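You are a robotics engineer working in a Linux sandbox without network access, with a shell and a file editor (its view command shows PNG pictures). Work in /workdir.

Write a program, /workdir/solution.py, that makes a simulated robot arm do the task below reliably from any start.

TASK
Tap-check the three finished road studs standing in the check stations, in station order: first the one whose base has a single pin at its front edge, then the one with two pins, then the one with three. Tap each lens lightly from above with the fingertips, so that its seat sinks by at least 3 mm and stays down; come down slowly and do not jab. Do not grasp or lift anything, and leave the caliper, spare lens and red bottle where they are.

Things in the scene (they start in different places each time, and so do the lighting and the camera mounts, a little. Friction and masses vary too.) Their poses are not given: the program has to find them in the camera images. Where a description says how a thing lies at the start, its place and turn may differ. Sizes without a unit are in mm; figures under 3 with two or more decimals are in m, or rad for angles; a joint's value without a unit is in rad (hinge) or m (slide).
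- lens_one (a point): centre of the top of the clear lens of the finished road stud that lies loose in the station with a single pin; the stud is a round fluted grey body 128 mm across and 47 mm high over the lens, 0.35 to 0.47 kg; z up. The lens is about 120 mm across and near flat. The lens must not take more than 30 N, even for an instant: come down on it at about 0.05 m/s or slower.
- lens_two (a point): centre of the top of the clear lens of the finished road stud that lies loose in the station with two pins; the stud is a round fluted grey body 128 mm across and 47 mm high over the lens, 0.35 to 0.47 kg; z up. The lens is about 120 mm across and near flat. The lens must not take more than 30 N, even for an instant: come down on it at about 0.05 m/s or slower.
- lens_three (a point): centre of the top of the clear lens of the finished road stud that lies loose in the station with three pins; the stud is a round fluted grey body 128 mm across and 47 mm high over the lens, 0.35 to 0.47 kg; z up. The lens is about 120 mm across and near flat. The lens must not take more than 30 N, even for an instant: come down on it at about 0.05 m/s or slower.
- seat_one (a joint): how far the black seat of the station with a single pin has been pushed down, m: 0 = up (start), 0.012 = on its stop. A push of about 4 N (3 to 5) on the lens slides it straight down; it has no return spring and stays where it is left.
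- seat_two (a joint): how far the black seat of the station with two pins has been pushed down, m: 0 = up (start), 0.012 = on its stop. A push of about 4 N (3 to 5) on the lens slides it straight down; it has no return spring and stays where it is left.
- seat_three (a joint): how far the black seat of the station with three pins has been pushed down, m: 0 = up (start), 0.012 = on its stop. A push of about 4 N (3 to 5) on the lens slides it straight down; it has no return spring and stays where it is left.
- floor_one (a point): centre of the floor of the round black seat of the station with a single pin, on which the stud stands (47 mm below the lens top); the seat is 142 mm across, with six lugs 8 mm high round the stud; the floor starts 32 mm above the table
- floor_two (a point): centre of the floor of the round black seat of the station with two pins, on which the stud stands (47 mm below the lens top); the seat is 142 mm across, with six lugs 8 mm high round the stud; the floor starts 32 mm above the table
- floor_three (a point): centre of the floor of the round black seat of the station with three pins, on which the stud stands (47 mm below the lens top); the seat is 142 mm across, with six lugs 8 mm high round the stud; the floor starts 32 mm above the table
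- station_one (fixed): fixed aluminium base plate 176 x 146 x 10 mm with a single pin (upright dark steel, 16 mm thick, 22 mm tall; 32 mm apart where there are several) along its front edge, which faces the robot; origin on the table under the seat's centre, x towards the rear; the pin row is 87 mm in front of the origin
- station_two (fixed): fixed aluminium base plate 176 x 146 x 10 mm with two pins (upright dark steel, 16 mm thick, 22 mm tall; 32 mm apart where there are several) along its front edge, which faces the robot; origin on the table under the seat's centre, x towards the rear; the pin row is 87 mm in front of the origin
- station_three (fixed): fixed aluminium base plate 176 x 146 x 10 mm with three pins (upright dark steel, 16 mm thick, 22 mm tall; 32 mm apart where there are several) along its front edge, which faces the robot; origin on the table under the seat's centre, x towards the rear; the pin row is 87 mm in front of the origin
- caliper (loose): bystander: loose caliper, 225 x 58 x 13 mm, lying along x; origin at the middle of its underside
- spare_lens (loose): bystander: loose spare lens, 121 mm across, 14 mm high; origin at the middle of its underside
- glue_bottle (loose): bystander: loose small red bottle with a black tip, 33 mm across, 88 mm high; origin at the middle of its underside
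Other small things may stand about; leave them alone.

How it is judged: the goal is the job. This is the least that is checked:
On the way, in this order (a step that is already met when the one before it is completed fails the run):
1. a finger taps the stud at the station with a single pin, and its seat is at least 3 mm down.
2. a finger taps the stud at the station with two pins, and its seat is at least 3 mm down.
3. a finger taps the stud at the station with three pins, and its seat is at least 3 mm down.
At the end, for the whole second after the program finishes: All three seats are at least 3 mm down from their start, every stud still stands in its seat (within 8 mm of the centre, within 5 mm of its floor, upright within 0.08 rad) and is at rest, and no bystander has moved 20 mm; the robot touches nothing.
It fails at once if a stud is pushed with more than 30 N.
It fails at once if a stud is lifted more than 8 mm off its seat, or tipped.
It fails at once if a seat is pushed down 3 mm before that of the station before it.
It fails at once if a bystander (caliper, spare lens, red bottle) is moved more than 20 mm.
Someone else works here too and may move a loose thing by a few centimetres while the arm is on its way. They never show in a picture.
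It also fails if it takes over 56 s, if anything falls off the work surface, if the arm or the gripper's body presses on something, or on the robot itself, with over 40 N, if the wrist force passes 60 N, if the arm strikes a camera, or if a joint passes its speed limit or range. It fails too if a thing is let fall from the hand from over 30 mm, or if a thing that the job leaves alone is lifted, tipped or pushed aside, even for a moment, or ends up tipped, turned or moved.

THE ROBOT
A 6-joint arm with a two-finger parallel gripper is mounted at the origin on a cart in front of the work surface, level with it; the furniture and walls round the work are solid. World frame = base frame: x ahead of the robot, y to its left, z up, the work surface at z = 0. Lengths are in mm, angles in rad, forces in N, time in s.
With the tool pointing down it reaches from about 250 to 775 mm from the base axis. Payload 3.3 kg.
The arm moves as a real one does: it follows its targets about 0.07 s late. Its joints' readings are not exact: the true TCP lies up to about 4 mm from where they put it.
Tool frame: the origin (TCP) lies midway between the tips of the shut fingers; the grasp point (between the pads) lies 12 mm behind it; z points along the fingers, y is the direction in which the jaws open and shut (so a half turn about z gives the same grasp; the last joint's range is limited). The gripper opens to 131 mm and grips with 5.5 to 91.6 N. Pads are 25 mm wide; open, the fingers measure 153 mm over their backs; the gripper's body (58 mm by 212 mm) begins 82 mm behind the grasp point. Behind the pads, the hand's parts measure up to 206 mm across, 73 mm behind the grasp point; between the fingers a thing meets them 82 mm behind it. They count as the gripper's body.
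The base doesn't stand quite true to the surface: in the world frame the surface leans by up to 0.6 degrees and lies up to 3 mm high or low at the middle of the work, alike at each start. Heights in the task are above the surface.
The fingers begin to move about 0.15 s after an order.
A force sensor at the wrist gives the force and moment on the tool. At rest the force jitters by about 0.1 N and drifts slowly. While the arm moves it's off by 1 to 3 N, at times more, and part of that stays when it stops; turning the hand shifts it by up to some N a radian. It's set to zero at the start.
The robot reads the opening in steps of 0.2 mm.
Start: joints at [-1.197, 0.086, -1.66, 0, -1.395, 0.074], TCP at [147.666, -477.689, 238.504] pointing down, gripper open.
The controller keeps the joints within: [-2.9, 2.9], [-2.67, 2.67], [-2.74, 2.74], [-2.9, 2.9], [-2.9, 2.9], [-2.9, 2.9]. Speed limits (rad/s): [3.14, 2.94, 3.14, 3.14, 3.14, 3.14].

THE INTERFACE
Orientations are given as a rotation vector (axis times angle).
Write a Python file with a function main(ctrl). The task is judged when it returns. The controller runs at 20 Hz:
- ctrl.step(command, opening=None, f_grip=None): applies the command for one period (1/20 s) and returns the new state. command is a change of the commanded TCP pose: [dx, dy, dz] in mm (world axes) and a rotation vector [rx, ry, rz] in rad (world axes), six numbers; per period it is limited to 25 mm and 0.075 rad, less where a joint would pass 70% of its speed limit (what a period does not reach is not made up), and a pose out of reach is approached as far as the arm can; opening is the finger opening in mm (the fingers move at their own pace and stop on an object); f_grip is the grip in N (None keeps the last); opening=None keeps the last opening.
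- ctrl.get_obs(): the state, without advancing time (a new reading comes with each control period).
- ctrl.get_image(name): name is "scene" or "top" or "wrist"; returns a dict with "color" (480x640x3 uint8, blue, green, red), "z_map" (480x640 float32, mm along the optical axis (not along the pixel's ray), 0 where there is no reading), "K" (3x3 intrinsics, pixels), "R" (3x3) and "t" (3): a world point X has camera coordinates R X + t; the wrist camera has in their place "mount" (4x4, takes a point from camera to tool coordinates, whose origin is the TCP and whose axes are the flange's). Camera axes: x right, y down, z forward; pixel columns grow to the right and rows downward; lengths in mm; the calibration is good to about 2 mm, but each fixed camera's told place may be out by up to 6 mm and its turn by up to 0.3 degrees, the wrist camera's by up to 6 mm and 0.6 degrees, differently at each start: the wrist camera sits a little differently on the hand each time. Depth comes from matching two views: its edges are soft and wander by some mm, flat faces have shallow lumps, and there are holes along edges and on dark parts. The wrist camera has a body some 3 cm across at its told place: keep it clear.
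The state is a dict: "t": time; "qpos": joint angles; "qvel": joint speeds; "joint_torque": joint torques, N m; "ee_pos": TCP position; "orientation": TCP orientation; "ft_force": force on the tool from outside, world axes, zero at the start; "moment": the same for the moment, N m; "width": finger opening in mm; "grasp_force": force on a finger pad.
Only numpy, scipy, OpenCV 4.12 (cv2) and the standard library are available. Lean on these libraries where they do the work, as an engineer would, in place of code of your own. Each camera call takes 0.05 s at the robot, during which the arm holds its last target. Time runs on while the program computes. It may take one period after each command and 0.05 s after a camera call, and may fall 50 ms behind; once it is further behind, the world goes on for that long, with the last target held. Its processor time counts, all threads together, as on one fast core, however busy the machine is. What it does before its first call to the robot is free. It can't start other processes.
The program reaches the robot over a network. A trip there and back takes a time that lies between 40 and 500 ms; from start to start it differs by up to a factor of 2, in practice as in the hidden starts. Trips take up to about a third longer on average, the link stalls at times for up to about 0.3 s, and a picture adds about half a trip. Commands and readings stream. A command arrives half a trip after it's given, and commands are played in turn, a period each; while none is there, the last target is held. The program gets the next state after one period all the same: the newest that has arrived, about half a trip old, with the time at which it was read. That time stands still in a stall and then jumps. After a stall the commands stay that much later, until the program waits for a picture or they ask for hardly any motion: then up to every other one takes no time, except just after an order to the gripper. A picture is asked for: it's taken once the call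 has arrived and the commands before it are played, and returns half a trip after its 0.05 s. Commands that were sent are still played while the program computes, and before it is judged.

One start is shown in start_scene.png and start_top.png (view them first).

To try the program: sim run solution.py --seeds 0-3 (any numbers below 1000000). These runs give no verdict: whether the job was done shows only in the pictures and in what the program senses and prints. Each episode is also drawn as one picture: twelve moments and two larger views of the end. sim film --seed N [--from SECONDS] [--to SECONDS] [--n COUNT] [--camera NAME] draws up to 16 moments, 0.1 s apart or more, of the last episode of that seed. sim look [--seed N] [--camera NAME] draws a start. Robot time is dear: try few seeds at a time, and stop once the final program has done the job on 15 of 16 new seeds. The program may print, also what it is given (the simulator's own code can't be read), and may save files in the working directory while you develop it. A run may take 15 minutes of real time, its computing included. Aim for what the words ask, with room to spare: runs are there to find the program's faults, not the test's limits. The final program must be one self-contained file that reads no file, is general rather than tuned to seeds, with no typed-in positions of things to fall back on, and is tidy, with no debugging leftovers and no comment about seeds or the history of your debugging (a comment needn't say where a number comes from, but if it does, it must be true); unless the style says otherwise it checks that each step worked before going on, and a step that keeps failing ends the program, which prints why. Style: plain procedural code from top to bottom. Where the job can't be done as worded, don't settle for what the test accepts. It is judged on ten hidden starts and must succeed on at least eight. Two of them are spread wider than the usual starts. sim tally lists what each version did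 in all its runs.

View /workdir/start_scene.png

View /workdir/start_top.png

```bash
cd /workdir; ls -la; sim --help; sim run --help; nproc
```

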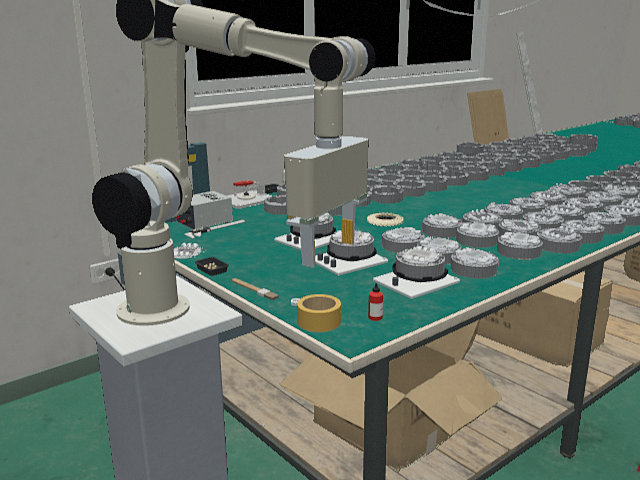

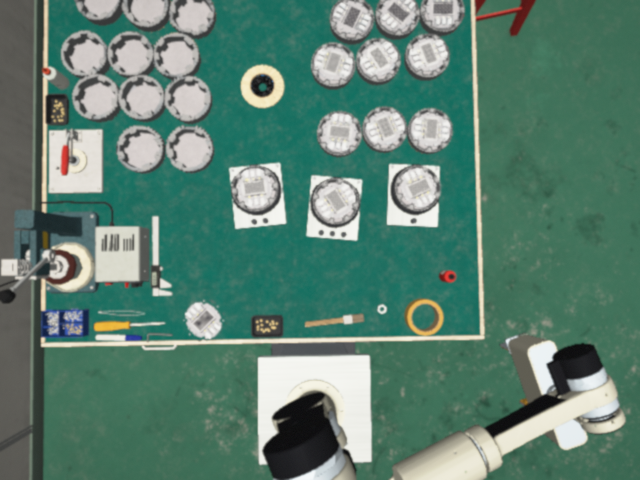

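```text
total 908
drwxr-xr-x  3 agent agent   4096 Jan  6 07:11 .
drwxr-xr-x 23 root  root    4096 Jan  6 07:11 ..
drwxr-xr-x  2 agent agent   4096 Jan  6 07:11 pics
-rw-r--r--  1 agent agent 513510 Jan  1  1970 start_scene.png
-rw-r--r--  1 agent agent 399770 Jan  1  1970 start_top.png
usage: sim [-h] {run,look,film,tally} ...

positional arguments:
  {run,look,film,tally}

options:
  -h, --help            show this help message and exit
usage: sim run [-h] [--seeds SEEDS] [--film] program

positional arguments:
  program

options:
  -h, --help     show this help message and exit
  --seeds SEEDS
  --film
4
```

```bash
cd /workdir; sim look --help; for s in 1 2 3 4 5 6; do sim look --seed $s --camera top; done; ls pics
cat > grab.py <<'E'
import numpy as np, pickle, time
def main(ctrl):
    o=ctrl.get_obs(); print(o)
    d={n:ctrl.get_image(n) for n in ("top","scene","wrist")}
    d['top2']=ctrl.get_image('top')
    d['obs']=o
    for n in ("top","scene","wrist"):
        print(n,{k:v for k,v in d[n].items() if k not in('color','z_map')})
    print(ctrl.get_obs()['t'])
    pickle.dump(d,open('g_%d.pkl'%int(time.time()*1000),'wb'))
E
sim run grab.py --seeds 0-1; ls
```

```text
usage: sim look [-h] [--seed SEED] [--camera CAMERA]

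options:
  -h, --help       show this help message and exit
  --seed SEED
  --camera CAMERA
picture: /workdir/pics/look_1.png
picture: /workdir/pics/look_2.png
picture: /workdir/pics/look_3.png
picture: /workdir/pics/look_4.png
picture: /workdir/pics/look_5.png
picture: /workdir/pics/look_6.png
look_1.png
look_2.png
look_3.png
look_4.png
look_5.png
look_6.png
seed 0: ran (2.11 s)
  peaks (forces smoothed over 0.04 s; joint_speed as a share of its limit): {'wrist_N': 0.03, 'joint_speed': 0.0}
  printed:
    {'t': 0.0, 'qpos': array([-1.19700067e+00,  8.64901515e-02, -1.66078855e+00,  1.10964039e-04,
           -1.39520095e+00,  7.39964480e-02]), 'qvel': array([ 3.03324860e-04, -1.49431535e-04, -1.49524043e-03, -1.69445245e-05,
            2.01922429e-04, -1.23247385e-04]), 'joint_torque': array([ 2.34576191e-05, -2.19187292e+01,  1.91304454e+01, -9.97118126e-01,
           -2.94904701e-03,  1.80367950e-02]), 'ee_pos': array([ 147.61794956, -477.4635664 ,  238.07719303]), 'orientation': array([-2.52780515e+00,  1.86447207e+00,  1.08780199e-03]), 'ft_force': array([0., 0., 0.]), 'moment': array([-2.98052229e-05, -4.19369008e-04,  2.53680674e-04]), 'grasp_force': 0.0, 'width': 131.215}
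    top {'K': array([[489.96275374,   0.        , 319.8223199 ],
           [  0.        , 489.96275374, 244.17846058],
           [  0.        ,   0.        ,   1.        ]]), 'R': array([[ 0.00268363, -0.99999172, -0.00305802],
           [-0.99776217, -0.00247332, -0.06681719],
           [ 0.06680907,  0.00323049, -0.99776055]]), 't': array([-2.46587352e-01,  4.96472785e+02,  1.36072124e+03])}
    scene {'K': array([[640.29607679,   0.        , 310.5475754 ],
           [  0.        , 640.29607679, 242.0545978 ],
           [  0.        ,   0.        ,   1.        ]]), 'R': array([[ 0.77438217, -0.63177518, -0.0345307 ],
           [-0.22064535, -0.21849563, -0.95056578],
           [ 0.59299906,  0.74372023, -0.30859737]]), 't': array([-380.00516016,  173.1492257 , 1553.48872782])}
    wrist {'K': array([[439.29561702,   0.        , 327.0669585 ],
           [  0.        , 439.29561702, 236.90846281],
           [  0.        ,   0.        ,   1.        ]]), 'mount': array([[-8.15841344e-04, -9.66203464e-01, -2.57779365e-01,
             7.78414814e+01],
           [ 9.99999667e-01, -7.96602730e-04, -1.79070791e-04,
            -9.16041222e+00],
           [-3.23289271e-05, -2.57779425e-01,  9.66203792e-01,
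            -1.84401781e+02],
           [ 0.00000000e+00,  0.00000000e+00,  0.00000000e+00,
             1.00000000e+00]])}
    0.7583
seed 1: ran (1.87 s)
  peaks (forces smoothed over 0.04 s; joint_speed as a share of its limit): {'wrist_N': 0.03, 'joint_speed': 0.0}
  printed:
    {'t': 0.0, 'qpos': array([-1.19699899e+00,  8.64916937e-02, -1.66079090e+00,  1.09288971e-04,
           -1.39520048e+00,  7.40008992e-02]), 'qvel': array([-0.00017621,  0.00018861, -0.00139296,  0.0002428 ,  0.00153631,
            0.00048181]), 'joint_torque': array([ 9.79214789e-03, -2.19778004e+01,  1.91527410e+01, -9.90428243e-01,
            4.68300245e-02,  4.19674145e-02]), 'ee_pos': array([ 147.61789155, -477.46269485,  238.07541712]), 'orientation': array([-2.52780251e+00,  1.86447495e+00,  1.09372177e-03]), 'ft_force': array([0., 0., 0.]), 'moment': array([0.00486073, 0.0032403 , 0.00183157]), 'grasp_force': 0.0, 'width': 131.215}
    top {'K': array([[489.96275374,   0.        , 319.8223199 ],
           [  0.        , 489.96275374, 244.17846058],
           [  0.        ,   0.        ,   1.        ]]), 'R': array([[-0.01930055, -0.99981311,  0.00111364],
           [-0.99892116,  0.01923626, -0.0422667 ],
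           [ 0.04223738, -0.00192821, -0.99910574]]), 't': array([  -7.82369941,  462.65540406, 1367.97307402])}
    scene {'K': array([[640.29607679,   0.        , 310.5475754 ],
           [  0.        , 640.29607679, 242.0545978 ],
           [  0.        ,   0.        ,   1.        ]]), 'R': array([[ 0.7777195 , -0.62857519, -0.00675291],
           [-0.19956777, -0.23670462, -0.95086467],
           [ 0.5960915 ,  0.74085366, -0.30953315]]), 't': array([-392.23194155,  171.20636078, 1529.60323659])}
    wrist {'K': array([[439.29561702,   0.        , 327.0669585 ],
           [  0.        , 439.29561702, 236.90846281],
           [  0.        ,   0.        ,   1.        ]]), 'mount': array([[-8.15841344e-04, -9.66203464e-01, -2.57779365e-01,
             7.78409770e+01],
           [ 9.99999667e-01, -7.96602730e-04, -1.79070791e-04,
            -9.15603859e+00],
           [-3.23289271e-05, -2.57779425e-01,  9.66203792e-01,
            -1.84396494e+02],
           [ 0.00000000e+00,  0.00000000e+00,  0.00000000e+00,
             1.00000000e+00]])}
    0.55
2 run
g_1799219583582.pkl
g_1799219586818.pkl
grab.py
pics
start_scene.png
start_top.png
```

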